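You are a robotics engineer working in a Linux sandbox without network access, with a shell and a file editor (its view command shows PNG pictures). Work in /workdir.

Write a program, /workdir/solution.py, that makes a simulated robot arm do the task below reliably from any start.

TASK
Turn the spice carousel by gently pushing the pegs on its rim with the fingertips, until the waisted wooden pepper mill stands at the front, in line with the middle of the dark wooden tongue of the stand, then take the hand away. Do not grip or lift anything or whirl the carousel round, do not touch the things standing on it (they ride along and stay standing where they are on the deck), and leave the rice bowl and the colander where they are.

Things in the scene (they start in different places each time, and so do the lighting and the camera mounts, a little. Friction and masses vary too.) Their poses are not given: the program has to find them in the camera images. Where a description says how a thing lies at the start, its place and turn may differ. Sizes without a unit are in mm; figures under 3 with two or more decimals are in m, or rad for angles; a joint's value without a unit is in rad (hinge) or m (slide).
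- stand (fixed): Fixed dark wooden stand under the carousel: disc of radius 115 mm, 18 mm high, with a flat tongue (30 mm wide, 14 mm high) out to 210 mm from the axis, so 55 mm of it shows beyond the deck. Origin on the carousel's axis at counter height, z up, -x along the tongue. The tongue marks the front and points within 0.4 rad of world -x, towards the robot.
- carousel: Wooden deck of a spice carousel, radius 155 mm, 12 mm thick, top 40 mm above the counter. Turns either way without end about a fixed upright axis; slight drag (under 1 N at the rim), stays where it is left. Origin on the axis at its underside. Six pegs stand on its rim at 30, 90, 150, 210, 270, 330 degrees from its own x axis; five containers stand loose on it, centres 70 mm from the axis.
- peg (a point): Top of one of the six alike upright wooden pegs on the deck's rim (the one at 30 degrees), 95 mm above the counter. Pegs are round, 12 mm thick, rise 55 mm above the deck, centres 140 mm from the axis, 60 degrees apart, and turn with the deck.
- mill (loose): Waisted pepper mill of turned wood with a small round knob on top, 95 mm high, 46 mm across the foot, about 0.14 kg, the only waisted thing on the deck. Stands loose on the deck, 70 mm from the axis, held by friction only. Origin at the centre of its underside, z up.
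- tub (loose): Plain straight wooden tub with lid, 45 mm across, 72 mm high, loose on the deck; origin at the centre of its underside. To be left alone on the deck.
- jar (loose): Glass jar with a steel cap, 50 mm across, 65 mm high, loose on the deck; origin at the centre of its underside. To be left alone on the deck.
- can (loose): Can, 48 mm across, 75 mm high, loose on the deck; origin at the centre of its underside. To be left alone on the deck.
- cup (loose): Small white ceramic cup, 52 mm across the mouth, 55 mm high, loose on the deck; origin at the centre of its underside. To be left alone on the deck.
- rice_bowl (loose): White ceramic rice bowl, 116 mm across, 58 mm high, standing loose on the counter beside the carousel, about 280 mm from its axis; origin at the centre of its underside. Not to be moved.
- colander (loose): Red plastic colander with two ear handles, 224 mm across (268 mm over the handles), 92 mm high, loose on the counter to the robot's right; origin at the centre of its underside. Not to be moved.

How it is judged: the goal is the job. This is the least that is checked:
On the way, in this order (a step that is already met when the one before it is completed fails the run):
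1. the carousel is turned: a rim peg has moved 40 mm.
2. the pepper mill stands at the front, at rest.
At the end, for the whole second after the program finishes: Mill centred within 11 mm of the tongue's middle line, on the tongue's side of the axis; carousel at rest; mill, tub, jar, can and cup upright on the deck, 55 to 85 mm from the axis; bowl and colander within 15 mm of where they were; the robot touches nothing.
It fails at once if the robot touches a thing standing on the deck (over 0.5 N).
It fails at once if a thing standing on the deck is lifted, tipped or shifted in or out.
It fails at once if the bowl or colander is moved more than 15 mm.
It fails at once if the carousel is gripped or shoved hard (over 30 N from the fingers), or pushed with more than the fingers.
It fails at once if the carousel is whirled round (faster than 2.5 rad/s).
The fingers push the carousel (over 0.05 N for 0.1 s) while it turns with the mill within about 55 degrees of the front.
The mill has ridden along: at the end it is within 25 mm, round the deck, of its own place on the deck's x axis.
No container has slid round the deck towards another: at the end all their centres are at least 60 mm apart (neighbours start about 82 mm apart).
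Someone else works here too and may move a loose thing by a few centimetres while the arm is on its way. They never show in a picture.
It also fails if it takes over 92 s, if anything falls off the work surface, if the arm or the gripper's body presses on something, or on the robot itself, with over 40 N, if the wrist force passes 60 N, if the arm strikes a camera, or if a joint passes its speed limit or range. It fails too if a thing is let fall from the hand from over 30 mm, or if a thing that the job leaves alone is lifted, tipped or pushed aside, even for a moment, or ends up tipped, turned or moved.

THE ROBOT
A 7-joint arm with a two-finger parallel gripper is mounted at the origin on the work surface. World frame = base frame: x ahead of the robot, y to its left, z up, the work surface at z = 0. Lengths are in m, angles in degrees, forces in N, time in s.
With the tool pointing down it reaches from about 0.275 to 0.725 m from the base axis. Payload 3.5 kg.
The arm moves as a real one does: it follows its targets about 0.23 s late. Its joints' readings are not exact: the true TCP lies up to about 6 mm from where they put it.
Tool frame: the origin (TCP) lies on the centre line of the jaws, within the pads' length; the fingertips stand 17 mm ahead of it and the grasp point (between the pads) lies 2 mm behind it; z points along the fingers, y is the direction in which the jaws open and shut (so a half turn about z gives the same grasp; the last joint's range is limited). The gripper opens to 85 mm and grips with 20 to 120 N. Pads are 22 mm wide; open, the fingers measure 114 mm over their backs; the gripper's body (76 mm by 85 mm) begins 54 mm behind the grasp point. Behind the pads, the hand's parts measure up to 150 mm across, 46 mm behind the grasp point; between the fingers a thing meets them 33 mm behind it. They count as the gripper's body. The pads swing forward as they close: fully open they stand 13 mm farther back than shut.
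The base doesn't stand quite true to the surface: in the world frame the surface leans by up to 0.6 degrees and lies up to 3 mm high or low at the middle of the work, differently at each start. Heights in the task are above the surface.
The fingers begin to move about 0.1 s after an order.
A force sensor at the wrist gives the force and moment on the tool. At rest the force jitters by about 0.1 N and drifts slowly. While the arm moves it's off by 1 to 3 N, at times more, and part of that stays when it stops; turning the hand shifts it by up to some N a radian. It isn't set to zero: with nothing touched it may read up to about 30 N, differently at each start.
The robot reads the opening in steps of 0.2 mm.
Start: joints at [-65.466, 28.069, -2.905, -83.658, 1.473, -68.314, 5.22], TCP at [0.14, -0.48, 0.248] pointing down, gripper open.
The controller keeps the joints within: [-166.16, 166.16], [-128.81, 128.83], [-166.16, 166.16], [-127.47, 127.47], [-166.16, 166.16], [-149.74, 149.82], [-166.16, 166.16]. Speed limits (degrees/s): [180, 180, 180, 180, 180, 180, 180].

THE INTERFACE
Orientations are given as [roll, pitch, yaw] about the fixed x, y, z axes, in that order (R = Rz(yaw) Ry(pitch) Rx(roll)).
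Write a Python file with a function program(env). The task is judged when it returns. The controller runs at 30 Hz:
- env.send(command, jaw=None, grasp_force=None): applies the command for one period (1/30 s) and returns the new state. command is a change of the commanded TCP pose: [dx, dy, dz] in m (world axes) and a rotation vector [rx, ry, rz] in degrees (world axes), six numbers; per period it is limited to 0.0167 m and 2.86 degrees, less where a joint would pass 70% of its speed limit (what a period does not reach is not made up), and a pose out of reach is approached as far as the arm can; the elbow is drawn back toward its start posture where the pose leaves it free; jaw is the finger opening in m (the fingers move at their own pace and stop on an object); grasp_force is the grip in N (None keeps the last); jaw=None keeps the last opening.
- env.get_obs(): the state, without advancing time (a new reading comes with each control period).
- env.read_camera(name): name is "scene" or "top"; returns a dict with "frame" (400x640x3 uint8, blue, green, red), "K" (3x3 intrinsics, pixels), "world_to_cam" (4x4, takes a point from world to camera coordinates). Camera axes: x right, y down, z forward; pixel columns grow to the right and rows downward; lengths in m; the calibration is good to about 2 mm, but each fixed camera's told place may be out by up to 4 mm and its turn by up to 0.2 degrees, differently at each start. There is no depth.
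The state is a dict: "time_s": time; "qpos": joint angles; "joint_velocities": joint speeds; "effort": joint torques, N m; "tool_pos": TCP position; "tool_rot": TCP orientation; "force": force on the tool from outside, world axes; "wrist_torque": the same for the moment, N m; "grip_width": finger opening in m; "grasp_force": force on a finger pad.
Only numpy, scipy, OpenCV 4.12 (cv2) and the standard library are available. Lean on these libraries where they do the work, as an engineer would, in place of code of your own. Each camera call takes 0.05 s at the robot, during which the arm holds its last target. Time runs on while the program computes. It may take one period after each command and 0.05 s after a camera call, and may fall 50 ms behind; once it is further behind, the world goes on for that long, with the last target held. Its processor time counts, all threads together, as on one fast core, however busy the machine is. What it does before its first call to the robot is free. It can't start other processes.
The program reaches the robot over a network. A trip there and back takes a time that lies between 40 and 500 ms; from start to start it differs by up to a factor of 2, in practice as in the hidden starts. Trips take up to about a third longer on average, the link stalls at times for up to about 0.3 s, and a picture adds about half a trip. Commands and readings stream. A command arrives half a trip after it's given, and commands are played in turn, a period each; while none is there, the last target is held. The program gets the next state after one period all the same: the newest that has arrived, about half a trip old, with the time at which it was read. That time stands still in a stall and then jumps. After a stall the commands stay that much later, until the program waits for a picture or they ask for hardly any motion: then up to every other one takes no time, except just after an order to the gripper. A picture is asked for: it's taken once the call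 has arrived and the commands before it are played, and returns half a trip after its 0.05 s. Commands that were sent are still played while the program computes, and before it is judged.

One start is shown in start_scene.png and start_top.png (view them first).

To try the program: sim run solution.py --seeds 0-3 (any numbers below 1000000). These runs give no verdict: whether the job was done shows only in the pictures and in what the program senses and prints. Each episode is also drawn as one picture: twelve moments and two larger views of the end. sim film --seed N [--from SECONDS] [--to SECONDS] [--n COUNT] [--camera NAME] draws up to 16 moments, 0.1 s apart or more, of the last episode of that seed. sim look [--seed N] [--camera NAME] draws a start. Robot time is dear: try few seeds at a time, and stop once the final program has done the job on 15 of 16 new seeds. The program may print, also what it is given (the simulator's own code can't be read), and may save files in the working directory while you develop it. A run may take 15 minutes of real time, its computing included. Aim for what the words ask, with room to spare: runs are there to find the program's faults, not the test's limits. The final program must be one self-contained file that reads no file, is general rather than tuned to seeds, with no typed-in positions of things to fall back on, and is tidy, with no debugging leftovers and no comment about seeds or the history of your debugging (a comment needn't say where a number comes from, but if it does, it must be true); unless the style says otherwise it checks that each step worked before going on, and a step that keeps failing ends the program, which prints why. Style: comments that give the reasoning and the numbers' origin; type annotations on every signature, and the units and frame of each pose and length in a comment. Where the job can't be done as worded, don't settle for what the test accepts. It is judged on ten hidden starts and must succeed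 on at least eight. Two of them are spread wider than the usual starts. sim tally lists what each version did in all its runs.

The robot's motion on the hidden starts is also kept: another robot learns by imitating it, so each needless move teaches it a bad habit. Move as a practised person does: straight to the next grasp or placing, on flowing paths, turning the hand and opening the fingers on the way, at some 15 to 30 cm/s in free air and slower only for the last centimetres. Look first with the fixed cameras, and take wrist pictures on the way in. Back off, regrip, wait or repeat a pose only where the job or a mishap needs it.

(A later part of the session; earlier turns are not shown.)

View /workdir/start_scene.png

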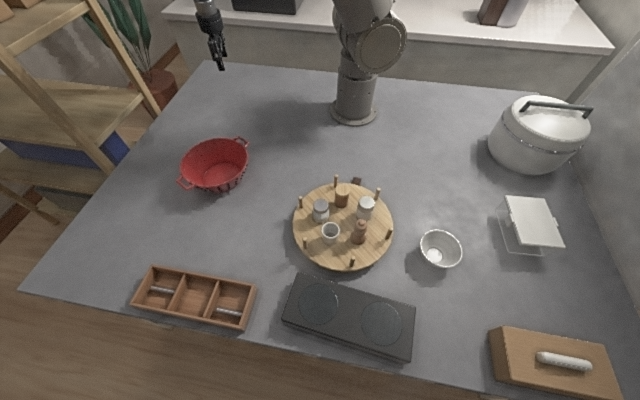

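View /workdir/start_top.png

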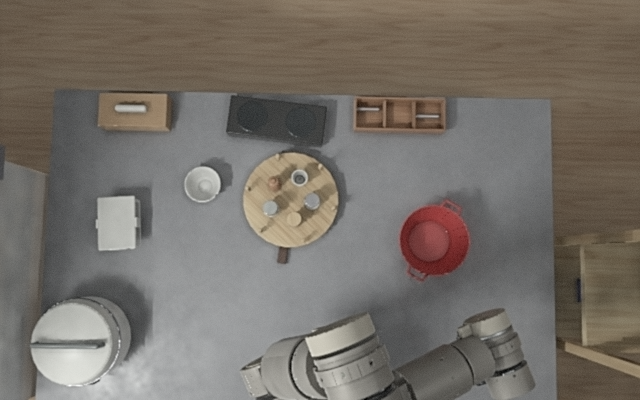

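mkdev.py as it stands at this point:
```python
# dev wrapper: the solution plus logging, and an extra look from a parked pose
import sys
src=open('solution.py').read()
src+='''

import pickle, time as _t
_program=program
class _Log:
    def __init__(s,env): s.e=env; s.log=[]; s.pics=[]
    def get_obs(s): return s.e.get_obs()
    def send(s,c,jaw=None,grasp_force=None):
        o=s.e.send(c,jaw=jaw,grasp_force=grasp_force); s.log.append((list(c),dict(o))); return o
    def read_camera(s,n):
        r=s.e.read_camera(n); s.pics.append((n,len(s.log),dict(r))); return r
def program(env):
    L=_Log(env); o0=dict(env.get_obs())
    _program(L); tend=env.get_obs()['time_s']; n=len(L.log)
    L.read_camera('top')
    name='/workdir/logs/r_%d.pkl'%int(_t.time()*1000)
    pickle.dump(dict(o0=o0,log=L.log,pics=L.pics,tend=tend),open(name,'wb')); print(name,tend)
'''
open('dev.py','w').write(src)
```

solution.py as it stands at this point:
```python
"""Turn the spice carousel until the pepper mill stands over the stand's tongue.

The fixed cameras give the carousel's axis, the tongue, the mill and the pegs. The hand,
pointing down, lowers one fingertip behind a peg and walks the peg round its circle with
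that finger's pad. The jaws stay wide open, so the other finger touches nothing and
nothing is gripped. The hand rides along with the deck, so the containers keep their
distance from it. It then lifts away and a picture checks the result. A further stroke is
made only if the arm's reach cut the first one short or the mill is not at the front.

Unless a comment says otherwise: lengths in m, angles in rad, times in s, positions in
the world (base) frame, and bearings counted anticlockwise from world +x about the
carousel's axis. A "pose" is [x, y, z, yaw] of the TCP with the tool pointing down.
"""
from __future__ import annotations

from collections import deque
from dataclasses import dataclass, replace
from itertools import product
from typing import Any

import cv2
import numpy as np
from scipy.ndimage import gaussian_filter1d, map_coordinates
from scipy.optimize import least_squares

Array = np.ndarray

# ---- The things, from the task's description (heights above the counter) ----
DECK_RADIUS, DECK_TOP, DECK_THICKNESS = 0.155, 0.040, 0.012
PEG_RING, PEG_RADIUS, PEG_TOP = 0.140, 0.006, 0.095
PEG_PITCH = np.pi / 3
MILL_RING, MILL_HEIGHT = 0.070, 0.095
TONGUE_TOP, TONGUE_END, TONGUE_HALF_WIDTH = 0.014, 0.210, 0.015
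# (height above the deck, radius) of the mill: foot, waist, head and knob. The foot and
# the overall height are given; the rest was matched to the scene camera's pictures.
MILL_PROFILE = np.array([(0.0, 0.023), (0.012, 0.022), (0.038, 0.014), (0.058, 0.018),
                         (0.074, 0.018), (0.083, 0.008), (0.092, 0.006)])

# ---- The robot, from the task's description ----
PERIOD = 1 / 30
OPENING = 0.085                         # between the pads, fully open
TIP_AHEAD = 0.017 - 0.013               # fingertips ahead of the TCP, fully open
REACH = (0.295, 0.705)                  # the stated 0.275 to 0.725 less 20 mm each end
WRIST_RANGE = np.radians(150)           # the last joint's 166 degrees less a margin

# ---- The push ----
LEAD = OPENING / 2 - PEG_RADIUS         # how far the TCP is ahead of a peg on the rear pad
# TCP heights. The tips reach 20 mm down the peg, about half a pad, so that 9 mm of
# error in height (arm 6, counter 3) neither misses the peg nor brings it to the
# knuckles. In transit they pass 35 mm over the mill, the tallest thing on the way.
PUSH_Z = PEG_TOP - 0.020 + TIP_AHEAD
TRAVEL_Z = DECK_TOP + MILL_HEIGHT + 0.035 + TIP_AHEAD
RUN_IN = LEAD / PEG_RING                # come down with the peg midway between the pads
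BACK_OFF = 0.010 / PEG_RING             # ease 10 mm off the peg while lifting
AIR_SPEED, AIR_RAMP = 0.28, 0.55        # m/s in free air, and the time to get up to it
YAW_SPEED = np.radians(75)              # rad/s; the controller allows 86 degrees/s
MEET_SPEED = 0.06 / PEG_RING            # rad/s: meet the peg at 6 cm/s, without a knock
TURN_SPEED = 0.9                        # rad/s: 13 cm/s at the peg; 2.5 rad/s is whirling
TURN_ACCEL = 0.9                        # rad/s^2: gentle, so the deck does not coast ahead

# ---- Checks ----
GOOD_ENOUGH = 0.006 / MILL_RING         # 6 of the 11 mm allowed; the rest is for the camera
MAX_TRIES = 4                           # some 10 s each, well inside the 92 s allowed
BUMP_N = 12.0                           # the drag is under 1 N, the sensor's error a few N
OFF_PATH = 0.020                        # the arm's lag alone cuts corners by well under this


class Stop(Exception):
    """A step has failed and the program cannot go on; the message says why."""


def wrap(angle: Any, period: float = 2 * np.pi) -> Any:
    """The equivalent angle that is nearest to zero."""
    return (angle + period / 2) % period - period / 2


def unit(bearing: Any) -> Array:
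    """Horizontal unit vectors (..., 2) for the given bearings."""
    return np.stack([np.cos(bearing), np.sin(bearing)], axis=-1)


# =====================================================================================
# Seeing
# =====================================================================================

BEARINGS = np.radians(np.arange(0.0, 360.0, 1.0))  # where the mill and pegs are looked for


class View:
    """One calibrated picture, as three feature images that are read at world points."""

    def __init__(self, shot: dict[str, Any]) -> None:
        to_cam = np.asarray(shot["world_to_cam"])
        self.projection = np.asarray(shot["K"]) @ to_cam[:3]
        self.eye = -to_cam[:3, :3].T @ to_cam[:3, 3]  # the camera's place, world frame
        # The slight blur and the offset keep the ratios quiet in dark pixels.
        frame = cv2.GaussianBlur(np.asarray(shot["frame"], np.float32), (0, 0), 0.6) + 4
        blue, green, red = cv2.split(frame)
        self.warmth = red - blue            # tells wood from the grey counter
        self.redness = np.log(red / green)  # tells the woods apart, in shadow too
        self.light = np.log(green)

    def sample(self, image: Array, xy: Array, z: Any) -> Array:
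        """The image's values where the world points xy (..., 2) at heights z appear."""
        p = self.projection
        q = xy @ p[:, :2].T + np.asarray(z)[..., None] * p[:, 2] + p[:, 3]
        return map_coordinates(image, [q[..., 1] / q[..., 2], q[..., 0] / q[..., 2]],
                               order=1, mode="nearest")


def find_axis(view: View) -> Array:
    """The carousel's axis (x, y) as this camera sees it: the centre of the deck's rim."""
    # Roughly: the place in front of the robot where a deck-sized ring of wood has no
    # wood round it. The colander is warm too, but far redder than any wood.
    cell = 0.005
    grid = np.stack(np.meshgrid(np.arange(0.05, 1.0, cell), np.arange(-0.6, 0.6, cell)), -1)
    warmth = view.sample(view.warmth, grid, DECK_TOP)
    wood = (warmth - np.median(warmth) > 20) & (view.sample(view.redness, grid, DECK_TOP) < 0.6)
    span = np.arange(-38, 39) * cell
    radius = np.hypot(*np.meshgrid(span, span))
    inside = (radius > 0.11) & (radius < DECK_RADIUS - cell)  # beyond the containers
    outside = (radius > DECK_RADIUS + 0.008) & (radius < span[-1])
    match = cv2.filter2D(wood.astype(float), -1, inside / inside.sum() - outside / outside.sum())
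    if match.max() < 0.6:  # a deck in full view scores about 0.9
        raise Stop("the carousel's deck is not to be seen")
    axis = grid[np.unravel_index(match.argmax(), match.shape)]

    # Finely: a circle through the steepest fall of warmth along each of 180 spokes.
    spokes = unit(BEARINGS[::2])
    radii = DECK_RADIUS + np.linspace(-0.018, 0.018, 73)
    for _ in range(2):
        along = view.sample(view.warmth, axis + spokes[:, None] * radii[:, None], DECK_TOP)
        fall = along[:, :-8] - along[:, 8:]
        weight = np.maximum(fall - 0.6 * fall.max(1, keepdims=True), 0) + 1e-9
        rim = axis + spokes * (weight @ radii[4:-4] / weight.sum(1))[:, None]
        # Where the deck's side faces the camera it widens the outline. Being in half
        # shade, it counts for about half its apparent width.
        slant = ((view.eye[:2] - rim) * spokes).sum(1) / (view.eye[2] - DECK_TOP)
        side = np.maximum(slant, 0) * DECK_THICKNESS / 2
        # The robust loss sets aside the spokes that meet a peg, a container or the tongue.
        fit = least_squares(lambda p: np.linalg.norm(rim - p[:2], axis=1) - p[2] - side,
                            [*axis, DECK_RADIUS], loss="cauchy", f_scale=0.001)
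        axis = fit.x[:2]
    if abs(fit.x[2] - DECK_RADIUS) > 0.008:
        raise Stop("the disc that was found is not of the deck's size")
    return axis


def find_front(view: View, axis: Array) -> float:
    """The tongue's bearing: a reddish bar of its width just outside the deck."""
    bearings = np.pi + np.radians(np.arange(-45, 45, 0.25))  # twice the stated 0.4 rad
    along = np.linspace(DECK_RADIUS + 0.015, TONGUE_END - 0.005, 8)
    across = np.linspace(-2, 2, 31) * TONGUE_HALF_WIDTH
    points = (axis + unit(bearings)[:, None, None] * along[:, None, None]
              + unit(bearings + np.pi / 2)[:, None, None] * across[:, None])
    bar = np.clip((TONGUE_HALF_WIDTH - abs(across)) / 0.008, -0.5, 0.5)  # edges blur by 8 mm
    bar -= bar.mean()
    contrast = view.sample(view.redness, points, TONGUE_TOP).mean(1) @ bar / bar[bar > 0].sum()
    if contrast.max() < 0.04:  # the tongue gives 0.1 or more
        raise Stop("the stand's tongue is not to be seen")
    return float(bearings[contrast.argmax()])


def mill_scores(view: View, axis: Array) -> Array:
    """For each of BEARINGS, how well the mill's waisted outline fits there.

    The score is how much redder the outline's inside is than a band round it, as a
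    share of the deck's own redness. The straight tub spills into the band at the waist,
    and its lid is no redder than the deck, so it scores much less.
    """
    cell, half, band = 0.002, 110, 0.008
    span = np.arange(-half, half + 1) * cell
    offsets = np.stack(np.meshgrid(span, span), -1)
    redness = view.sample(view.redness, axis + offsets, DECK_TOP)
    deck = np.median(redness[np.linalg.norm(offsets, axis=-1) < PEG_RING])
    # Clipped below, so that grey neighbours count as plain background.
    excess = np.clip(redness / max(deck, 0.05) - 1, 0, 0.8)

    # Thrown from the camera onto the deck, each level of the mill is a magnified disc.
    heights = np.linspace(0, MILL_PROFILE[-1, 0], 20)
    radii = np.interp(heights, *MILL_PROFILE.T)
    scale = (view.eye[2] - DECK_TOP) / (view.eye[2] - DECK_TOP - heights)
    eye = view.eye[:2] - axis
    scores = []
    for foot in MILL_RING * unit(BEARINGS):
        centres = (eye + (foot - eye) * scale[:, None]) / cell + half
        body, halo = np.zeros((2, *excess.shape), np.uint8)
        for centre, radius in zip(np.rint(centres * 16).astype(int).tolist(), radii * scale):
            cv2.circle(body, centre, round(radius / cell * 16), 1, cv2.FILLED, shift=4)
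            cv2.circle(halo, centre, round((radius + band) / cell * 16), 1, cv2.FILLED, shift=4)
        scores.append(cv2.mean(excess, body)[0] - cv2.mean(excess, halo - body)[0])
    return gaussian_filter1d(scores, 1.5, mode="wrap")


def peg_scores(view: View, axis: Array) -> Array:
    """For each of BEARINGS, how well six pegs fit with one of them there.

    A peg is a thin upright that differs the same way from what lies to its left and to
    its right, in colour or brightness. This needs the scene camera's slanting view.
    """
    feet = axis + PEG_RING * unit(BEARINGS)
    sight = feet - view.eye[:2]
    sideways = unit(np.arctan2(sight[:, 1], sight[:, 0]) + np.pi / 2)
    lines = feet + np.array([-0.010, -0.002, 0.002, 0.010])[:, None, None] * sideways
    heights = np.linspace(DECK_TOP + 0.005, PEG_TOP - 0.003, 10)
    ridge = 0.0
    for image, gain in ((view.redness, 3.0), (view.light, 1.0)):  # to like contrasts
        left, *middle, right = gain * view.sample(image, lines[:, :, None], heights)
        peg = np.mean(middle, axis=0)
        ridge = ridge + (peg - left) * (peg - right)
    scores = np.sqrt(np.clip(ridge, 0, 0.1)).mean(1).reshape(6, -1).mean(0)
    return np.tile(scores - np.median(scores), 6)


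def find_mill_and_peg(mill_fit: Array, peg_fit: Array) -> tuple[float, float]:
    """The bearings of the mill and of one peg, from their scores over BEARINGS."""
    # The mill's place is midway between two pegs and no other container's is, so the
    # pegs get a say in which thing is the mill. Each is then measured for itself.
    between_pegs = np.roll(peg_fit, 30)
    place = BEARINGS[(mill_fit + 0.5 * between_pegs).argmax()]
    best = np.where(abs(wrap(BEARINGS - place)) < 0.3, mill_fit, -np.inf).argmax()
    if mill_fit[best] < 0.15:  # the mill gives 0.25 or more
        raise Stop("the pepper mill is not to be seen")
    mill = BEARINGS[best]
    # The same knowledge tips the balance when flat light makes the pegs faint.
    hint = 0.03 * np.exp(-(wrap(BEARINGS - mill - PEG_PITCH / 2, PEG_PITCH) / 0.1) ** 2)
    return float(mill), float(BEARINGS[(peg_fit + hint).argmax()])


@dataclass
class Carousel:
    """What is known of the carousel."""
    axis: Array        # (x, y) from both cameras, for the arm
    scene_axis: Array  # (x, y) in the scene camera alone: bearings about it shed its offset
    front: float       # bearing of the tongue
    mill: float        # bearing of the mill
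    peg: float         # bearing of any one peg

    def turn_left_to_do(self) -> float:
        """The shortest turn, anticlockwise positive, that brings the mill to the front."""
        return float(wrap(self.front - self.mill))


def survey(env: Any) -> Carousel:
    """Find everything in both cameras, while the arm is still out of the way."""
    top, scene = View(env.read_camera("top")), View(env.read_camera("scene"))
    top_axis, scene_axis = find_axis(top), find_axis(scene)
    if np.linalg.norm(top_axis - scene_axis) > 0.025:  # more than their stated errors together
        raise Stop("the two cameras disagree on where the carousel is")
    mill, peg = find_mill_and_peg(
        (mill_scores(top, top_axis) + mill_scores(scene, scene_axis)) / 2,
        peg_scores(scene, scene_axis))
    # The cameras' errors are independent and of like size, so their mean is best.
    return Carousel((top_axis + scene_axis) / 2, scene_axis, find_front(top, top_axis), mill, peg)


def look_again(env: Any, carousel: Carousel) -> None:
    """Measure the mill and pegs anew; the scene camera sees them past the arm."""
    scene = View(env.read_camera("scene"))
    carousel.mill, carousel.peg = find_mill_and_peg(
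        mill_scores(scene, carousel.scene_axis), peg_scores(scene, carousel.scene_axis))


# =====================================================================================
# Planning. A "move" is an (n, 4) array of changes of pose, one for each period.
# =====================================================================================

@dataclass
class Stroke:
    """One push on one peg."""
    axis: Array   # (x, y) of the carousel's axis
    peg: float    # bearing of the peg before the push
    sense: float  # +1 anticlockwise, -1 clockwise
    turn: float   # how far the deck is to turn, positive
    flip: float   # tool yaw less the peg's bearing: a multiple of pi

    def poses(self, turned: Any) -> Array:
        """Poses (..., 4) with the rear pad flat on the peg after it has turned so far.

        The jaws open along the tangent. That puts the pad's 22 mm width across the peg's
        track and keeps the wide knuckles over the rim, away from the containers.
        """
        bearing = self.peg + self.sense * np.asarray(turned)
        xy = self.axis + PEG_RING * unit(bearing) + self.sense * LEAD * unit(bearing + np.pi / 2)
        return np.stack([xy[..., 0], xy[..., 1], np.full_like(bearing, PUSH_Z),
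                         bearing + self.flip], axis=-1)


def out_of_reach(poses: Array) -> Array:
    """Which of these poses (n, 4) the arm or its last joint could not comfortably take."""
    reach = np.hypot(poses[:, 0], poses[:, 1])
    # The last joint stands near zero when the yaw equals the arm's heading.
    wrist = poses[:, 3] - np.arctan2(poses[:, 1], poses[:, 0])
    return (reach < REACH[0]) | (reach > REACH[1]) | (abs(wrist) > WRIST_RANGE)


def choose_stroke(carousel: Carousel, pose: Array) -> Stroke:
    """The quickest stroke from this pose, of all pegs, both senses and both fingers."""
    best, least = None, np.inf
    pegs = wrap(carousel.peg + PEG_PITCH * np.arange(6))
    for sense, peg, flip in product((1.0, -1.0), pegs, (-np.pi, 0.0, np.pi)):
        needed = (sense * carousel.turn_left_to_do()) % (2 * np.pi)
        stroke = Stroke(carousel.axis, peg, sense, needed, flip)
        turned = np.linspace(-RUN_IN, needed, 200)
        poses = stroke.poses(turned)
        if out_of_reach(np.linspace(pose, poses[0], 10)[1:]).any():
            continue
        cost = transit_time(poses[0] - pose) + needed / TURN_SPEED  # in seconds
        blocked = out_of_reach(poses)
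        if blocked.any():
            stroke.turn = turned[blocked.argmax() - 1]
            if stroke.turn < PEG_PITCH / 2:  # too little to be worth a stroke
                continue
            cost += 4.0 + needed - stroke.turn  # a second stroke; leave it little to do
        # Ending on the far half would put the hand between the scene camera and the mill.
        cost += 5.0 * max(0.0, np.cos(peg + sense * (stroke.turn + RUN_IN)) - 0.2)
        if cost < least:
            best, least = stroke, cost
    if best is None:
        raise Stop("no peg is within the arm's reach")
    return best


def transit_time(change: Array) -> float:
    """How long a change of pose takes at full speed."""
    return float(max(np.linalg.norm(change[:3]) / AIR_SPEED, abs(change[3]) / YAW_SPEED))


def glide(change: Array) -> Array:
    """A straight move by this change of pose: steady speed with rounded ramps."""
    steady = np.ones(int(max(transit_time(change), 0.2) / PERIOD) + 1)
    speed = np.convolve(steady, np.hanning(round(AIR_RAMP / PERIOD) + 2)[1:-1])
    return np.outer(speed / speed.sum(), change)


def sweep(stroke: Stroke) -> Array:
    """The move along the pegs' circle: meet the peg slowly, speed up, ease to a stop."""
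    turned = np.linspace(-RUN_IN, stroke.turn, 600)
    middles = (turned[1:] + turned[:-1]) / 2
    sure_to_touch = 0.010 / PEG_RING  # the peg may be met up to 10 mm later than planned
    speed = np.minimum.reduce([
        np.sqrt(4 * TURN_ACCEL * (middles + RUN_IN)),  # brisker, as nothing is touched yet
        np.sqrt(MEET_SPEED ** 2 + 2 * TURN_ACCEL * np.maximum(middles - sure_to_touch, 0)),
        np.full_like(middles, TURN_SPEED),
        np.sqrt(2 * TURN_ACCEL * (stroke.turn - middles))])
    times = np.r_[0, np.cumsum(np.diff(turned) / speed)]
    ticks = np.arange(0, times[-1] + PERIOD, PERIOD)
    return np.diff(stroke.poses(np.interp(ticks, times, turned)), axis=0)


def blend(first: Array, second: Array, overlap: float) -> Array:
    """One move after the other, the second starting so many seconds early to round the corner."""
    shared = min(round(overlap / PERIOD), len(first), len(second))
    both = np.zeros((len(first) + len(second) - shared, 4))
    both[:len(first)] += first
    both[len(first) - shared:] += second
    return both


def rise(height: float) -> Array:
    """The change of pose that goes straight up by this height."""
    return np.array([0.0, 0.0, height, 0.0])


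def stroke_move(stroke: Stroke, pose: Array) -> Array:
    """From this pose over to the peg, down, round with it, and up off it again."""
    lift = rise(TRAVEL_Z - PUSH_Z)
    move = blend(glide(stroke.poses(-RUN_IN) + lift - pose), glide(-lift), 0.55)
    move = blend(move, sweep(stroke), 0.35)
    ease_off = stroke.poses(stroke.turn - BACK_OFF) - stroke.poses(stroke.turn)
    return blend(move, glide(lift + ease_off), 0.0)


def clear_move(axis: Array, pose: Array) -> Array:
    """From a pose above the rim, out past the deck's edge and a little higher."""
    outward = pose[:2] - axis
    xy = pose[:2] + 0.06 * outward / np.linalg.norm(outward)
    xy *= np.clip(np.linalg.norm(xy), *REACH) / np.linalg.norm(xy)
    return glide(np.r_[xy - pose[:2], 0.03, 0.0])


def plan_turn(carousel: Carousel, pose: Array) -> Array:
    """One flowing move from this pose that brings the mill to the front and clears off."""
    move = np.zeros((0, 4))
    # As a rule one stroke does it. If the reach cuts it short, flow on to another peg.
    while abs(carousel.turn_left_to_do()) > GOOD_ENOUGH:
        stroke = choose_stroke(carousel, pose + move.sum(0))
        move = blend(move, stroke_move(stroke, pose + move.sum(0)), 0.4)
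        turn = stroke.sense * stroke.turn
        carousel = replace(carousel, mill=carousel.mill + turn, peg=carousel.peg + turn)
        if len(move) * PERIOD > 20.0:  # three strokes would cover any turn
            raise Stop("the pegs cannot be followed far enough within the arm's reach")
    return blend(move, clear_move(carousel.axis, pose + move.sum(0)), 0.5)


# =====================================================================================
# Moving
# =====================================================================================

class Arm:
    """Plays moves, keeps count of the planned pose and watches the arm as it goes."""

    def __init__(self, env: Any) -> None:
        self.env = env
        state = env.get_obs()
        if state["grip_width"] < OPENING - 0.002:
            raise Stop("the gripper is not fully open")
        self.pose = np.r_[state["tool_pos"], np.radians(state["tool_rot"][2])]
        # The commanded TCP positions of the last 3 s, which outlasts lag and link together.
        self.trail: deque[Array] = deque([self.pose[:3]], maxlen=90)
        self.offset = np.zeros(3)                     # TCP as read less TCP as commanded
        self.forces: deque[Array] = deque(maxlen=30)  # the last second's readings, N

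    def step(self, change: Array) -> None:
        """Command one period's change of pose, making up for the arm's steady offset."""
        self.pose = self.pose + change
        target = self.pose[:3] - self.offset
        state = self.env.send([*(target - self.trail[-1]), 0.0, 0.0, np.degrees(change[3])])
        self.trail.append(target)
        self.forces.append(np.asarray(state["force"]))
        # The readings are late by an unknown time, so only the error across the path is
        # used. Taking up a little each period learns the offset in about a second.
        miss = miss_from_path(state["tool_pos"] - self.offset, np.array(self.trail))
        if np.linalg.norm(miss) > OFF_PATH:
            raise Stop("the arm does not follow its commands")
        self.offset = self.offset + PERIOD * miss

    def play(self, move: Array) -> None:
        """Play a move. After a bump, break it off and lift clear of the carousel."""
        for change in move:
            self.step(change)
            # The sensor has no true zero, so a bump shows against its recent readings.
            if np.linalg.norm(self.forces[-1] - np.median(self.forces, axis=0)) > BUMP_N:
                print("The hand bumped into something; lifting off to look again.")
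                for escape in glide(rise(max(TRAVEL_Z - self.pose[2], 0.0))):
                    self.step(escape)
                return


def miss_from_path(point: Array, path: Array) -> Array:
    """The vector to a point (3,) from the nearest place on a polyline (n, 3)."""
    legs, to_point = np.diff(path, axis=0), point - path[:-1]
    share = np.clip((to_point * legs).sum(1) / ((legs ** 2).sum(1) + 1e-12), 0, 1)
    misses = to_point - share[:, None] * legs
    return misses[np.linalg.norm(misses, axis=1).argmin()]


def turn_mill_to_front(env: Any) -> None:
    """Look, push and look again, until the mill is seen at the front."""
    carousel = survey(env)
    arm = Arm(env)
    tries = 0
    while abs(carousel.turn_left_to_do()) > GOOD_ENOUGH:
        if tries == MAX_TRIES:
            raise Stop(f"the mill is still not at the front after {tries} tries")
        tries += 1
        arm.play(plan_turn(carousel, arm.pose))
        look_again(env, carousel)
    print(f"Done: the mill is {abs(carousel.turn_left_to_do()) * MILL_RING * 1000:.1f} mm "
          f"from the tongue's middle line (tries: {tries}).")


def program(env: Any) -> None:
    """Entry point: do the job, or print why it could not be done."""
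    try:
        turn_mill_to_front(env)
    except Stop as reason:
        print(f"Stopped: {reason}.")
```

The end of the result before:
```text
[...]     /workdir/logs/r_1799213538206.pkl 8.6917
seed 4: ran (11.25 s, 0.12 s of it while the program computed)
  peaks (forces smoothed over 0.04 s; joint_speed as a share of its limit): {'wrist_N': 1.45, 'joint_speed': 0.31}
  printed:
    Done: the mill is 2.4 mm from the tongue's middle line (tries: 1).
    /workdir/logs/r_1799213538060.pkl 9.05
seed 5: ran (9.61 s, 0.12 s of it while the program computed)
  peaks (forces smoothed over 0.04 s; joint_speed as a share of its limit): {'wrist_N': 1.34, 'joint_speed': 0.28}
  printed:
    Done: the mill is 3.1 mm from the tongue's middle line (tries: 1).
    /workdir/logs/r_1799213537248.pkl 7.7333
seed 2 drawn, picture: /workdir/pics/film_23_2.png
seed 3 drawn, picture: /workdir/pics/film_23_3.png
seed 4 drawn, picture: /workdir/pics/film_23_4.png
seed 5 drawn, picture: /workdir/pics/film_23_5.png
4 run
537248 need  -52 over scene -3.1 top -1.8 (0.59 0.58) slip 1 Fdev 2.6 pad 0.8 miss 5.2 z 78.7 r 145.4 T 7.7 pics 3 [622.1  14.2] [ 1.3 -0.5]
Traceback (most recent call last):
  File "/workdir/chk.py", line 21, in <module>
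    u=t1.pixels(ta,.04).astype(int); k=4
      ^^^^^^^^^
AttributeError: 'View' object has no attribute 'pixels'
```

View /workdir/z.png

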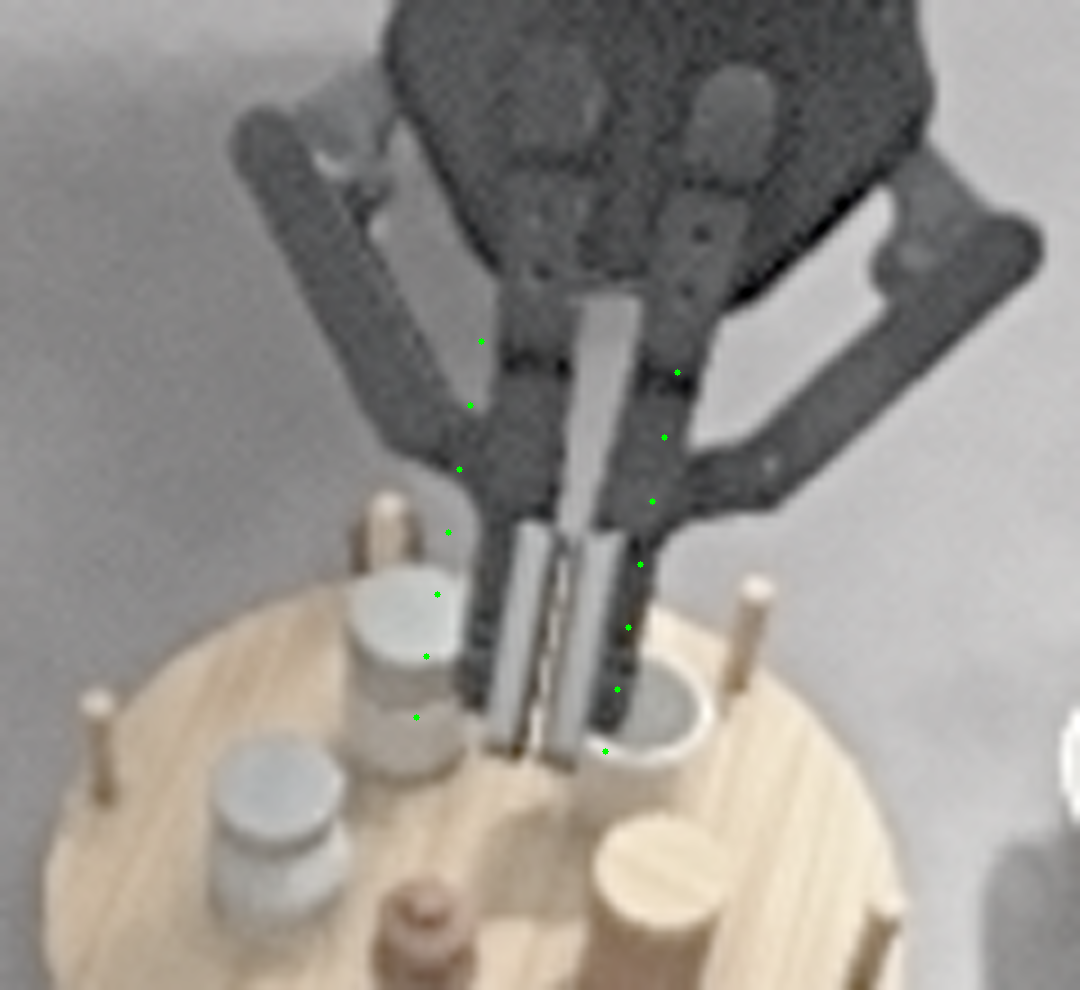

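```bash
cd /workdir; sed -i 's/^tiles=\[\]/def _px(s,xy,z):\n    q=s.projection@np.r_[xy,z,1]; return q[:2]\/q[2]\nView.pixels=_px\ntiles=[]/' chk.py; python3 chk.py 4
```

View /workdir/z.png

```text
537248 need  -52 over scene -3.1 top -1.8 (0.59 0.58) slip 1 Fdev 2.6 pad 0.8 miss 5.2 z 78.7 r 145.4 T 7.7 pics 3 [622.1  14.2] [ 1.3 -0.5]
537471 need  -56 over scene  0.6 top  0.6 (0.51 0.51) slip -0 Fdev 2.6 pad 2.4 miss 5.3 z 78.6 r 144.1 T 7.7 pics 3 [547.   80.2] [-4.7  0.8]
538060 need  -89 over scene -2.4 top -2.4 (0.39 0.35) slip -2 Fdev 3.3 pad 0.5 miss 5.4 z 78.7 r 144.9 T 9.1 pics 3 [576.2 126.8] [-4.1  0. ]
538206 need  -84 over scene -2.4 top -1.2 (0.44 0.44) slip 2 Fdev 2.1 pad 0.7 miss 5.9 z 79.0 r 145.0 T 8.7 pics 3 [515.8  38.8] [4.6 5. ]
```

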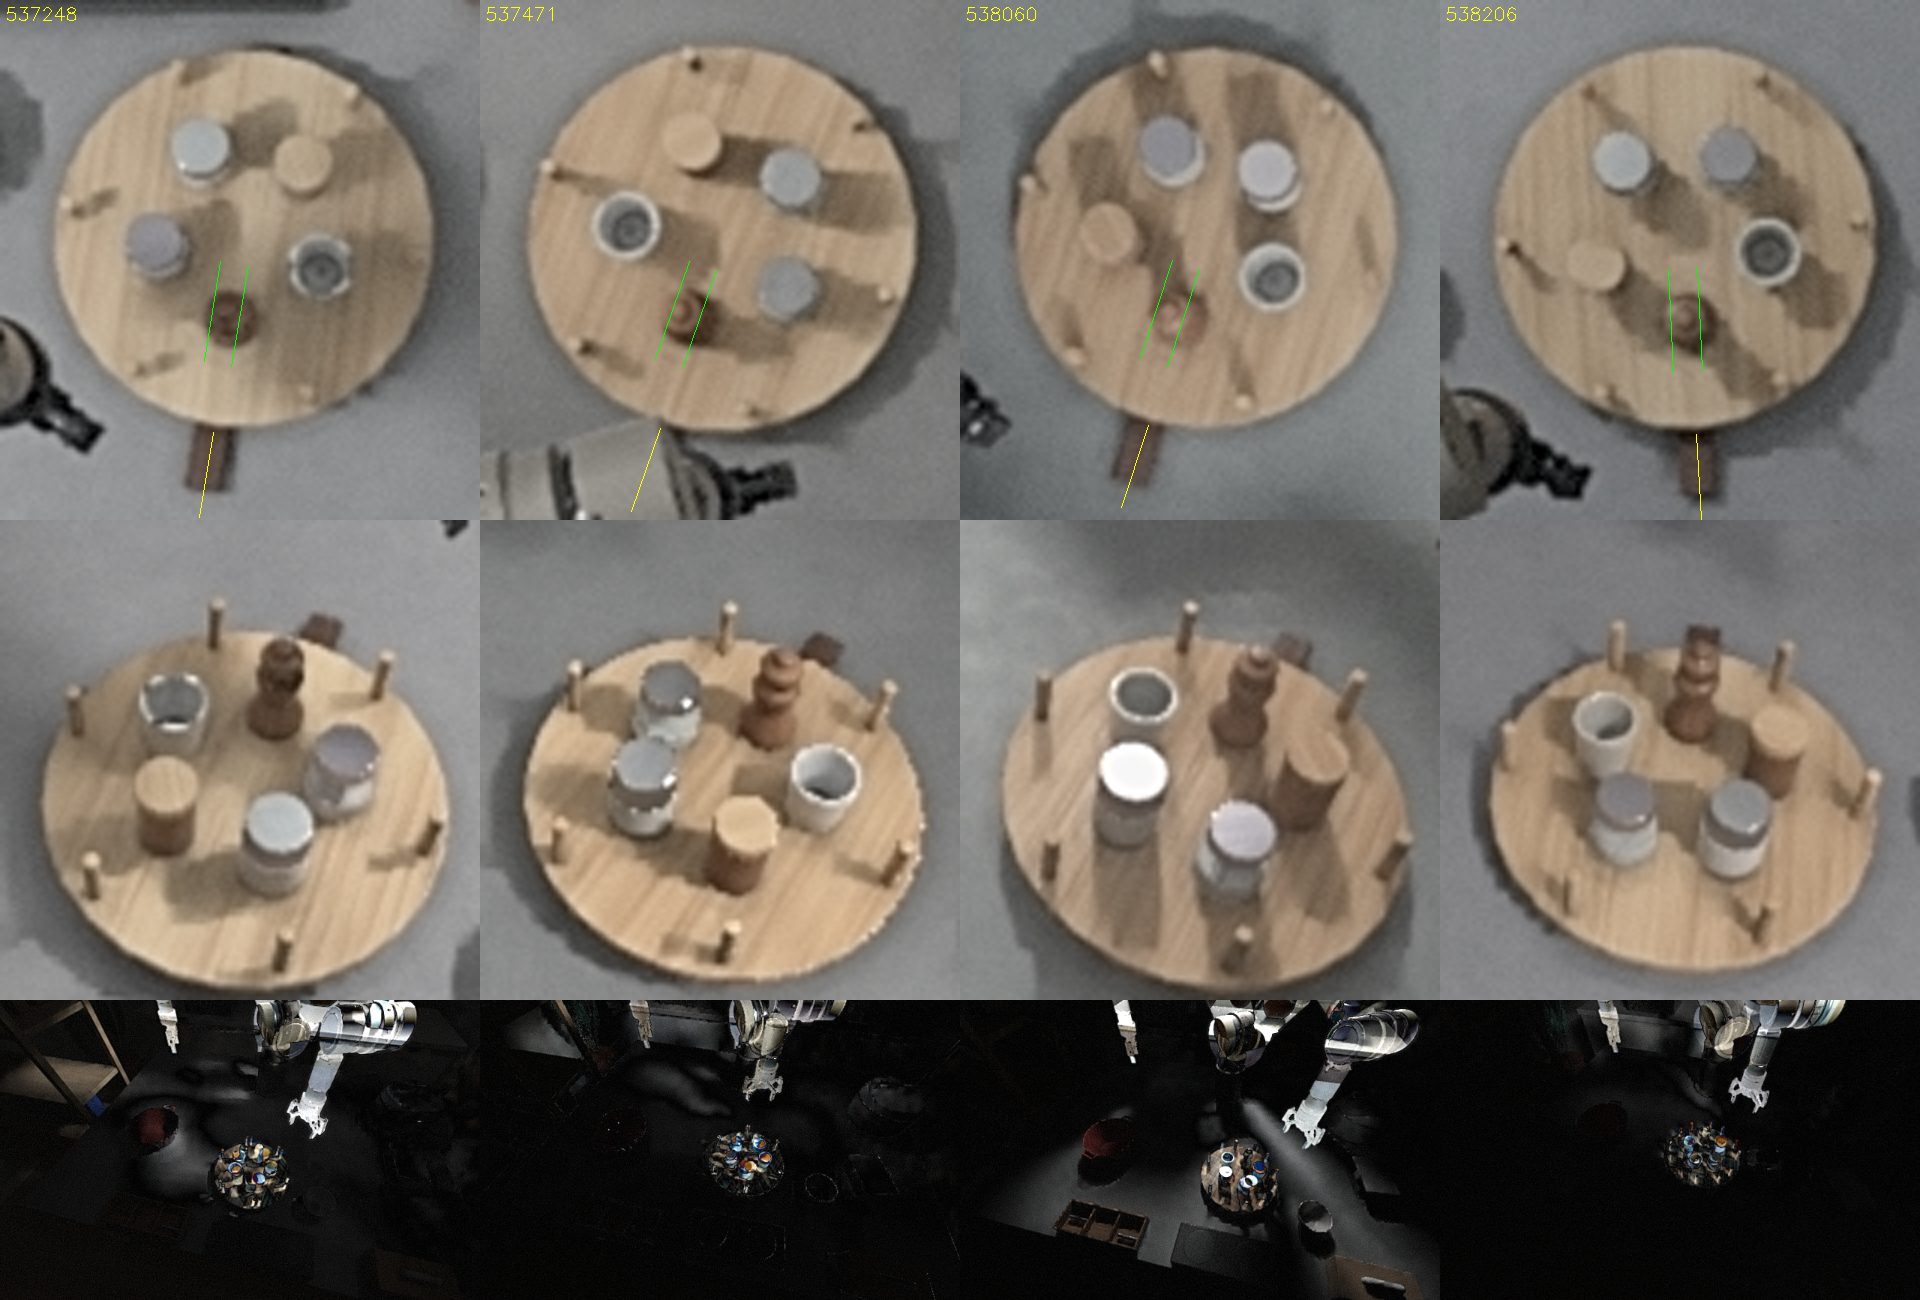

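```bash
cd /workdir; cat > aug.py <<'E'
from solution import *
import glob
rng=np.random.default_rng(1)
class E:
    def __init__(s,f,aug): s.d=np.load(f); s.aug=aug
    def read_camera(s,c):
        r={k:s.d[c+'_'+k] for k in('frame','K','world_to_cam')}
        if s.aug:
            g,cast,sat=s.aug; im=r['frame'].astype(float); m=im.mean(2,keepdims=True); im=m+(im-m)*sat
            r['frame']=np.clip(im*g*cast+rng.normal(0,3,im.shape[:2])[...,None],0,255).astype(np.uint8)
        return r
bad=0;n=0;W=[]
for i,f in enumerate(sorted(glob.glob('data/s_*.npz'))):
    c0=survey(E(f,None))
    for k in range(12):
        a=(np.exp(rng.uniform(np.log(.45),np.log(1.6))),rng.uniform(.88,1.12,3),rng.uniform(.7,1.3)); n+=1
        try:
            c=survey(E(f,a)); m,p=c.mill,c.peg; look_again(E(f,a),c)
            e=[np.linalg.norm(c.axis-c0.axis)*1e3,*np.degrees([wrap(c.front-c0.front),wrap(m-c0.mill),wrap(p-c0.peg,np.pi/3),wrap(c.mill-c0.mill)])];W.append(np.abs(e))
            if max(np.abs(e))>3.1: bad+=1;print(i,np.round(a[0],2),a[1].round(2),round(a[2],2),np.round(e,1))
        except Stop as s: bad+=1;print(i,np.round(a[0],2),a[1].round(2),round(a[2],2),s)
print(bad,n,np.max(W,0))
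E
python3 aug.py
python3 mkdev.py
cp dev.py dev_two.py; echo 'REACH=(0.295,0.50)' >> dev_two.py
cp dev.py dev_over.py; cat >> dev_over.py <<'E'
_survey=survey
def survey(env):
    c=_survey(env); c.mill-=np.sign(c.turn_left_to_do())*0.25; return c
E
sim run dev_two.py --seeds 1; sim run dev_over.py --seeds 3
```

```text
1 0.48 [1.09 0.88 0.89] 0.95 the carousel's deck is not to be seen
1 1.56 [1.02 1.12 0.93] 0.78 the pepper mill is not to be seen
2 0.6 [0.89 1.08 0.9 ] 0.86 the two cameras disagree on where the carousel is
3 0.54 [1.02 1.05 0.89] 0.95 the carousel's deck is not to be seen
3 0.54 [0.96 1.04 1.09] 0.72 the carousel's deck is not to be seen
3 0.46 [1.08 0.92 0.92] 1.11 the carousel's deck is not to be seen
4 1.09 [1.06 1.03 0.89] 0.74 the pepper mill is not to be seen
4 1.55 [0.91 0.94 1.09] 0.8 the carousel's deck is not to be seen
5 1.21 [0.98 0.88 1.08] 0.79 the pepper mill is not to be seen
6 0.46 [1.05 0.99 0.9 ] 0.98 the carousel's deck is not to be seen
6 0.53 [1.01 0.96 0.92] 0.77 the carousel's deck is not to be seen
6 0.56 [1.02 1.   1.07] 0.93 the carousel's deck is not to be seen
6 0.52 [1.02 0.91 1.11] 0.74 the carousel's deck is not to be seen
6 0.5 [0.93 1.08 0.94] 1.2 the carousel's deck is not to be seen
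6 0.65 [1.11 1.08 0.88] 1.0 the pepper mill is not to be seen
7 0.59 [0.99 1.12 0.94] 0.86 the carousel's deck is not to be seen
7 0.52 [0.89 1.06 1.08] 0.78 the carousel's deck is not to be seen
7 1.26 [0.92 1.11 0.94] 0.84 the pepper mill is not to be seen
7 1.14 [0.95 0.94 1.1 ] 1.13 the pepper mill is not to be seen
8 0.81 [0.9  1.11 0.88] 0.77 the pepper mill is not to be seen
8 0.47 [1.09 0.88 1.1 ] 0.95 the pepper mill is not to be seen
8 1.26 [1.02 1.11 0.95] 0.71 the pepper mill is not to be seen
9 0.6 [0.96 0.98 0.98] 0.72 the carousel's deck is not to be seen
9 0.58 [1.11 0.97 1.11] 1.16 the pepper mill is not to be seen
10 0.59 [0.99 1.11 0.89] 0.87 the pepper mill is not to be seen
11 0.52 [0.94 0.96 0.98] 1.01 the carousel's deck is not to be seen
11 0.57 [0.94 0.95 1.08] 0.81 the carousel's deck is not to be seen
11 0.46 [0.92 0.9  1.03] 0.84 the carousel's deck is not to be seen
12 0.49 [0.91 0.9  1.11] 1.03 the carousel's deck is not to be seen
12 0.66 [1.12 0.95 0.94] 0.77 the carousel's deck is not to be seen
12 0.49 [0.98 1.   1.11] 0.99 the carousel's deck is not to be seen
14 0.79 [1.03 0.96 1.06] 0.72 the carousel's deck is not to be seen
14 0.5 [0.92 0.98 0.95] 1.03 the carousel's deck is not to be seen
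14 0.52 [1.06 0.99 1.01] 0.96 the carousel's deck is not to be seen
14 0.51 [1.06 0.97 1.07] 0.77 the carousel's deck is not to be seen
15 0.54 [0.88 1.03 1.07] 0.85 the carousel's deck is not to be seen
15 1.41 [1.09 1.07 0.9 ] 0.86 the pepper mill is not to be seen
15 1.53 [0.93 1.03 0.91] 0.76 the pepper mill is not to be seen
15 0.55 [0.9  0.93 1.04] 1.05 the carousel's deck is not to be seen
39 192 [2.74262894 0.75       2.         1.         3.        ]
seed 1: ran (16.12 s, 0.11 s of it while the program computed)
  peaks (forces smoothed over 0.04 s; joint_speed as a share of its limit): {'wrist_N': 1.48, 'joint_speed': 0.49}
  printed:
    Done: the mill is 0.9 mm from the tongue's middle line (tries: 1).
    /workdir/logs/r_1799213628082.pkl 13.9417
seed 1 drawn, picture: /workdir/pics/film_24_1.png
1 run
seed 3: ran (15.52 s, 0.12 s of it while the program computed)
  peaks (forces smoothed over 0.04 s; joint_speed as a share of its limit): {'wrist_N': 1.51, 'joint_speed': 0.32}
  printed:
    Done: the mill is 0.0 mm from the tongue's middle line (tries: 2).
    /workdir/logs/r_1799213641565.pkl 13.25
seed 3 drawn, picture: /workdir/pics/film_25_3.png
1 run
```

```bash
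cd /workdir; python3 - <<'E'
s=open('solution.py').read()
def rep(a,b):
    global s
    assert s.count(a)==1,a
    s=s.replace(a,b)
rep('''BEARINGS = np.radians(np.arange(0.0, 360.0, 1.0))  # where the mill and pegs are looked for
''','''BEARINGS = np.radians(np.arange(0.0, 360.0, 1.0))  # where the mill and pegs are looked for
# The counter in front of the robot, to well beyond its reach, as a grid of (x, y) points.
CELL = 0.005
COUNTER = np.stack(np.meshgrid(np.arange(0.05, 1.0, CELL), np.arange(-0.6, 0.6, CELL)), -1)
''')
rep('''        # The slight blur and the offset keep the ratios quiet in dark pixels.
        frame = cv2.GaussianBlur(np.asarray(shot["frame"], np.float32), (0, 0), 0.6) + 4
        blue, green, red = cv2.split(frame)
''','''        # The counter is mostly bare and grey: dividing by its colour takes out the exposure
        # and the light's tint. The blur and the offset keep ratios quiet in dark pixels.
        frame = cv2.GaussianBlur(np.asarray(shot["frame"], np.float32), (0, 0), 0.6)
        blue, green, red = (plane / np.median(self.sample(plane, COUNTER[::4, ::4], 0.0)) + 0.03
                            for plane in cv2.split(frame))
''')
rep('''    # Roughly: the place in front of the robot where a deck-sized ring of wood has no
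    # wood round it. The colander is warm too, but far redder than any wood.
    cell = 0.005
    grid = np.stack(np.meshgrid(np.arange(0.05, 1.0, cell), np.arange(-0.6, 0.6, cell)), -1)
    warmth = view.sample(view.warmth, grid, DECK_TOP)
    wood = (warmth - np.median(warmth) > 20) & (view.sample(view.redness, grid, DECK_TOP) < 0.6)
    span = np.arange(-38, 39) * cell
''','''    # Roughly: the place where a deck-sized ring of wood has no wood round it. The deck's
    # redness is about 0.2, the counter's 0, and the colander's far above any wood's.
    redness = view.sample(view.redness, COUNTER, DECK_TOP)
    wood = (redness > 0.06) & (redness < 0.6)
    span = np.arange(-38, 39) * CELL
''')
rep("DECK_RADIUS - cell)","DECK_RADIUS - CELL)")
rep("axis = grid[np.unravel","axis = COUNTER[np.unravel")
open('solution.py','w').write(s)
E
python3 aug.py; cat > t4.py <<'E'
from solution import *
import glob
np.set_printoptions(precision=2,suppress=True,linewidth=150)
for f in sorted(glob.glob('data/s_*.npz')):
    d=np.load(f); V=[View({k:d[c+'_'+k] for k in('frame','K','world_to_cam')}) for c in('scene','top')]
    o=''
    for v in V:
        a=find_axis(v); r=v.sample(v.redness,a+.125*unit(BEARINGS),.04); c=v.sample(v.redness,a+.18*unit(BEARINGS),.04); m=mill_scores(v,a)
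        col=v.sample(v.redness,COUNTER,.04)
        o+=' | deck %s ring %s col %.2f mill %3d %.2f 2nd %.2f'%(np.percentile(r,[15,50]),np.percentile(c,[50,85]),np.percentile(col,99),m.argmax(),m.max(),m[abs(wrap(BEARINGS-BEARINGS[m.argmax()]))>.6].max())
    print(o)
E
python3 t4.py
```

View /workdir/pics/film_24_1.png

```text
3 1.55 [1.05 1.01 1.09] 1.29 the carousel's deck is not to be seen
4 1.42 [1.04 1.   1.12] 1.04 the carousel's deck is not to be seen
8 1.6 [0.93 1.05 1.01] 1.0 the carousel's deck is not to be seen
3 192 [0.78617368 0.25       1.         1.         2.        ]
 | deck [0.13 0.15] ring [-0.02 -0.01] col 0.86 mill 217 0.51 2nd 0.26 | deck [0.11 0.13] ring [-0.02 -0.01] col 0.87 mill 218 0.41 2nd 0.13
 | deck [0.07 0.11] ring [-0.02 -0.01] col 0.95 mill 354 0.54 2nd 0.28 | deck [0.09 0.1 ] ring [-0.02 -0.02] col 0.91 mill 355 0.45 2nd 0.12
 | deck [0.11 0.15] ring [-0.03 -0.02] col 0.79 mill  42 0.37 2nd 0.18 | deck [0.14 0.16] ring [-0.03 -0.02] col 0.88 mill  41 0.39 2nd 0.07
 | deck [0.12 0.13] ring [-0.03 -0.02] col 0.89 mill 268 0.50 2nd 0.25 | deck [0.11 0.13] ring [-0.02 -0.01] col 0.91 mill 269 0.42 2nd 0.12
 | deck [0.1  0.11] ring [-0.02 -0.02] col 0.89 mill 223 0.54 2nd 0.28 | deck [0.09 0.1 ] ring [-0.02 -0.01] col 0.86 mill 224 0.52 2nd 0.02
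 | deck [0.1  0.13] ring [-0.02 -0.02] col 0.85 mill  80 0.46 2nd 0.26 | deck [0.11 0.13] ring [-0.02 -0.01] col 0.91 mill  79 0.51 2nd 0.16
 | deck [0.07 0.1 ] ring [-0.04 -0.03] col 0.90 mill 306 0.59 2nd 0.25 | deck [0.08 0.09] ring [-0.05 -0.04] col 0.72 mill 307 0.57 2nd 0.03
 | deck [0.13 0.14] ring [-0.03 -0.02] col 0.73 mill 249 0.29 2nd 0.22 | deck [0.12 0.13] ring [-0.05 -0.05] col 0.90 mill 249 0.36 2nd 0.09
 | deck [0.14 0.15] ring [-0.02 -0.01] col 0.84 mill 131 0.45 2nd 0.27 | deck [0.13 0.14] ring [-0.02 -0.01] col 0.84 mill 130 0.40 2nd 0.06
 | deck [0.12 0.13] ring [-0.04 -0.04] col 0.71 mill 338 0.37 2nd 0.17 | deck [0.11 0.12] ring [-0.05 -0.05] col 0.83 mill 337 0.38 2nd 0.07
 | deck [0.13 0.15] ring [-0.01  0.01] col 0.67 mill  80 0.39 2nd 0.21 | deck [0.12 0.14] ring [-0.01 -0.01] col 0.90 mill  79 0.47 2nd 0.02
 | deck [0.11 0.14] ring [-0.05 -0.04] col 0.85 mill 233 0.59 2nd 0.31 | deck [0.12 0.13] ring [-0.05 -0.04] col 0.83 mill 236 0.49 2nd 0.05
 | deck [0.16 0.17] ring [-0.01 -0.01] col 0.82 mill 236 0.45 2nd 0.25 | deck [0.14 0.15] ring [-0.02 -0.02] col 0.88 mill 237 0.50 2nd 0.08
 | deck [0.15 0.16] ring [-0.01 -0.01] col 0.96 mill 210 0.48 2nd 0.22 | deck [0.12 0.13] ring [-0.02 -0.01] col 0.83 mill 210 0.35 2nd 0.04
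 | deck [0.12 0.14] ring [-0.02 -0.02] col 0.94 mill 294 0.47 2nd 0.22 | deck [0.1  0.11] ring [-0.02 -0.01] col 0.73 mill 296 0.47 2nd 0.05
 | deck [0.1  0.11] ring [-0.01 -0.  ] col 0.81 mill  79 0.44 2nd 0.26 | deck [0.09 0.1 ] ring [-0.02 -0.01] col 0.89 mill  78 0.49 2nd 0.09
```

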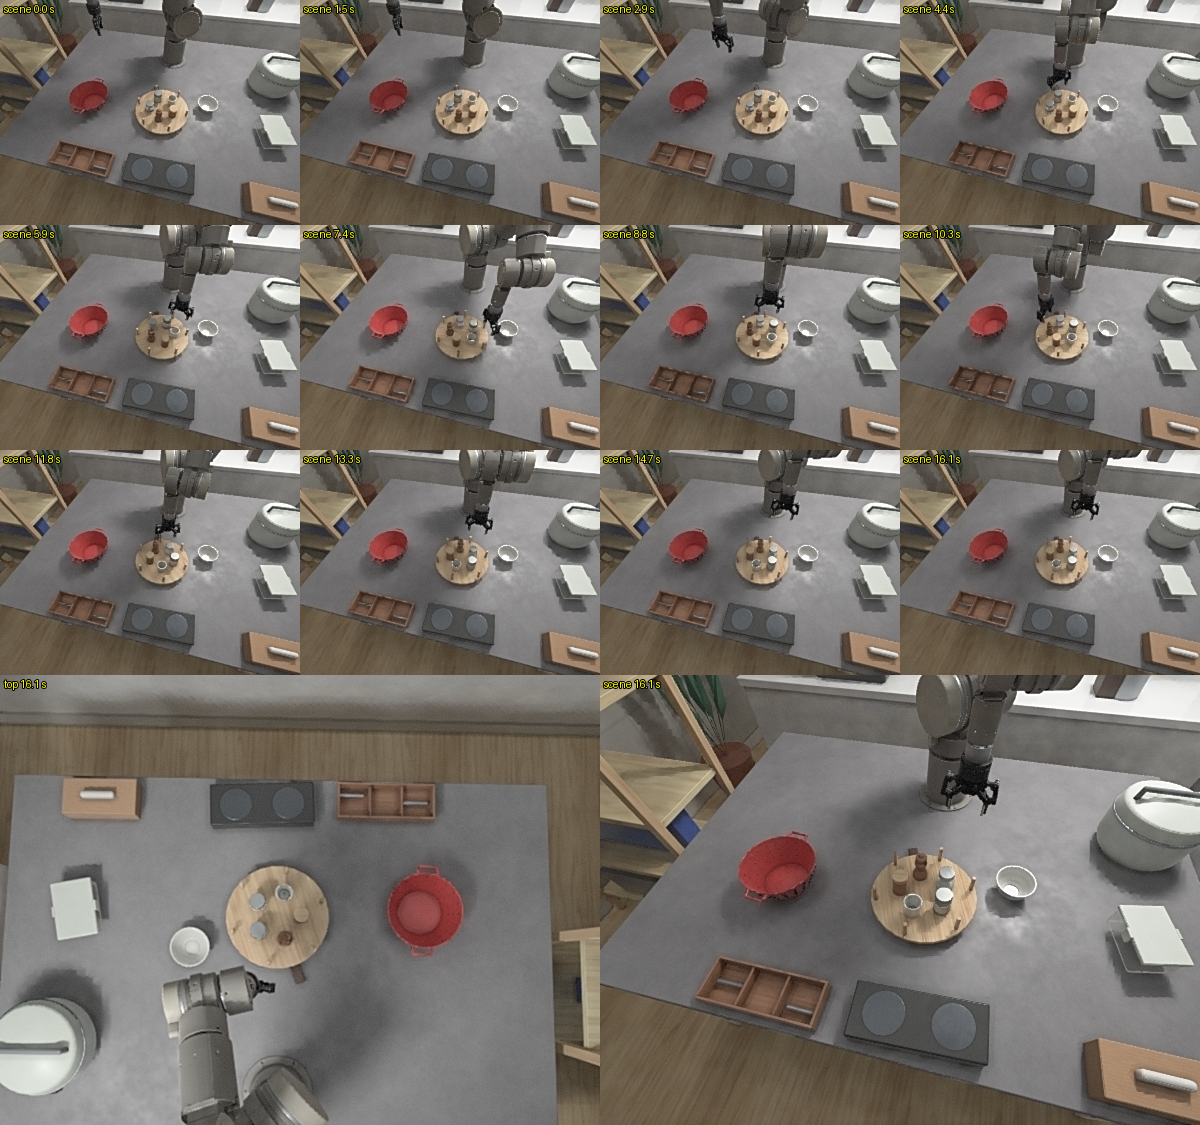

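```bash
cd /workdir; python3 - <<'E'
s=open('solution.py').read()
def rep(a,b):
    global s
    assert s.count(a)==1,a
    s=s.replace(a,b)
rep('''        frame = cv2.GaussianBlur(np.asarray(shot["frame"], np.float32), (0, 0), 0.6)
        blue, green, red = (plane / np.median(self.sample(plane, COUNTER[::4, ::4], 0.0)) + 0.03
                            for plane in cv2.split(frame))
''','''        frame = cv2.GaussianBlur(np.asarray(shot["frame"], np.float32), (0, 0), 0.6) + 4
        seen = np.array([self.sample(plane, COUNTER[::4, ::4], 0.0) for plane in cv2.split(frame)])
        grey = np.median(seen / seen[1], axis=(1, 2)) * np.median(seen[1])
        blue, green, red = cv2.split(frame / grey)
''')
rep('''    # Roughly: the place where a deck-sized ring of wood has no wood round it. The deck's
    # redness is about 0.2, the counter's 0, and the colander's far above any wood's.
    redness = view.sample(view.redness, COUNTER, DECK_TOP)
    wood = (redness > 0.06) & (redness < 0.6)
''','''    # Roughly: the place where a deck-sized ring of wood has no wood round it. The deck's
    # warmth is some 0.3 to 0.6, the counter's 0. The colander is far redder than any wood.
    wood = ((view.sample(view.warmth, COUNTER, DECK_TOP) > 0.12)
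            & (view.sample(view.redness, COUNTER, DECK_TOP) < 0.5))
''')
open('solution.py','w').write(s)
E
python3 aug.py; sed -i 's/r=v.sample(v.redness/r=v.sample(v.warmth/; s/c=v.sample(v.redness/c=v.sample(v.warmth/' t4.py; python3 t4.py
```

```text
3 1.55 [1.05 1.01 1.09] 1.29 [ 1.8  0.3 15.  -1.  15. ]
1 192 [ 2.02794113  0.5        15.          1.         15.        ]
 | deck [0.39 0.49] ring [-0.    0.01] col 0.88 mill 217 0.49 2nd 0.25 | deck [0.37 0.41] ring [-0.    0.01] col 0.88 mill 218 0.40 2nd 0.12
 | deck [0.33 0.44] ring [0.   0.01] col 0.96 mill 355 0.54 2nd 0.28 | deck [0.37 0.39] ring [-0.  0.] col 0.92 mill 355 0.46 2nd 0.10
 | deck [0.28 0.39] ring [0.01 0.02] col 0.82 mill  42 0.30 2nd 0.15 | deck [0.34 0.37] ring [-0.  0.] col 0.90 mill  41 0.34 2nd 0.06
 | deck [0.35 0.46] ring [0.   0.01] col 0.91 mill 268 0.43 2nd 0.22 | deck [0.36 0.39] ring [-0.  0.] col 0.92 mill 269 0.39 2nd 0.11
 | deck [0.33 0.41] ring [0.   0.01] col 0.91 mill 223 0.52 2nd 0.26 | deck [0.31 0.34] ring [-0.  0.] col 0.88 mill 224 0.51 2nd 0.02
 | deck [0.32 0.45] ring [0.   0.01] col 0.87 mill  80 0.39 2nd 0.22 | deck [0.34 0.38] ring [-0.  0.] col 0.92 mill  79 0.47 2nd 0.14
 | deck [0.2  0.29] ring [0.   0.01] col 0.94 mill 306 0.46 2nd 0.22 | deck [0.25 0.27] ring [0.   0.01] col 0.76 mill 307 0.41 2nd 0.02
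 | deck [0.27 0.3 ] ring [0.   0.01] col 0.76 mill 249 0.23 2nd 0.17 | deck [0.3  0.32] ring [-0.  0.] col 0.94 mill 249 0.27 2nd 0.07
 | deck [0.31 0.41] ring [0. 0.] col 0.86 mill 131 0.41 2nd 0.24 | deck [0.32 0.35] ring [-0.  0.] col 0.85 mill 130 0.36 2nd 0.05
 | deck [0.33 0.37] ring [0.   0.01] col 0.75 mill 339 0.27 2nd 0.12 | deck [0.34 0.37] ring [-0.  0.] col 0.87 mill 337 0.28 2nd 0.05
 | deck [0.31 0.41] ring [0.01 0.03] col 0.67 mill  80 0.36 2nd 0.20 | deck [0.35 0.37] ring [0.   0.01] col 0.91 mill  79 0.43 2nd 0.02
 | deck [0.33 0.37] ring [-0.    0.01] col 0.89 mill 234 0.53 2nd 0.29 | deck [0.32 0.38] ring [-0.  0.] col 0.87 mill 236 0.37 2nd 0.03
 | deck [0.29 0.34] ring [-0.    0.01] col 0.83 mill 236 0.44 2nd 0.24 | deck [0.28 0.33] ring [-0. -0.] col 0.89 mill 237 0.46 2nd 0.07
 | deck [0.34 0.43] ring [-0.    0.01] col 0.97 mill 210 0.46 2nd 0.21 | deck [0.32 0.36] ring [-0.    0.01] col 0.84 mill 210 0.31 2nd 0.04
 | deck [0.3  0.38] ring [-0.  0.] col 0.95 mill 295 0.45 2nd 0.22 | deck [0.27 0.3 ] ring [0. 0.] col 0.74 mill 296 0.42 2nd 0.04
 | deck [0.26 0.32] ring [0.01 0.02] col 0.82 mill  79 0.39 2nd 0.23 | deck [0.27 0.29] ring [-0.  0.] col 0.91 mill  78 0.48 2nd 0.08
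```

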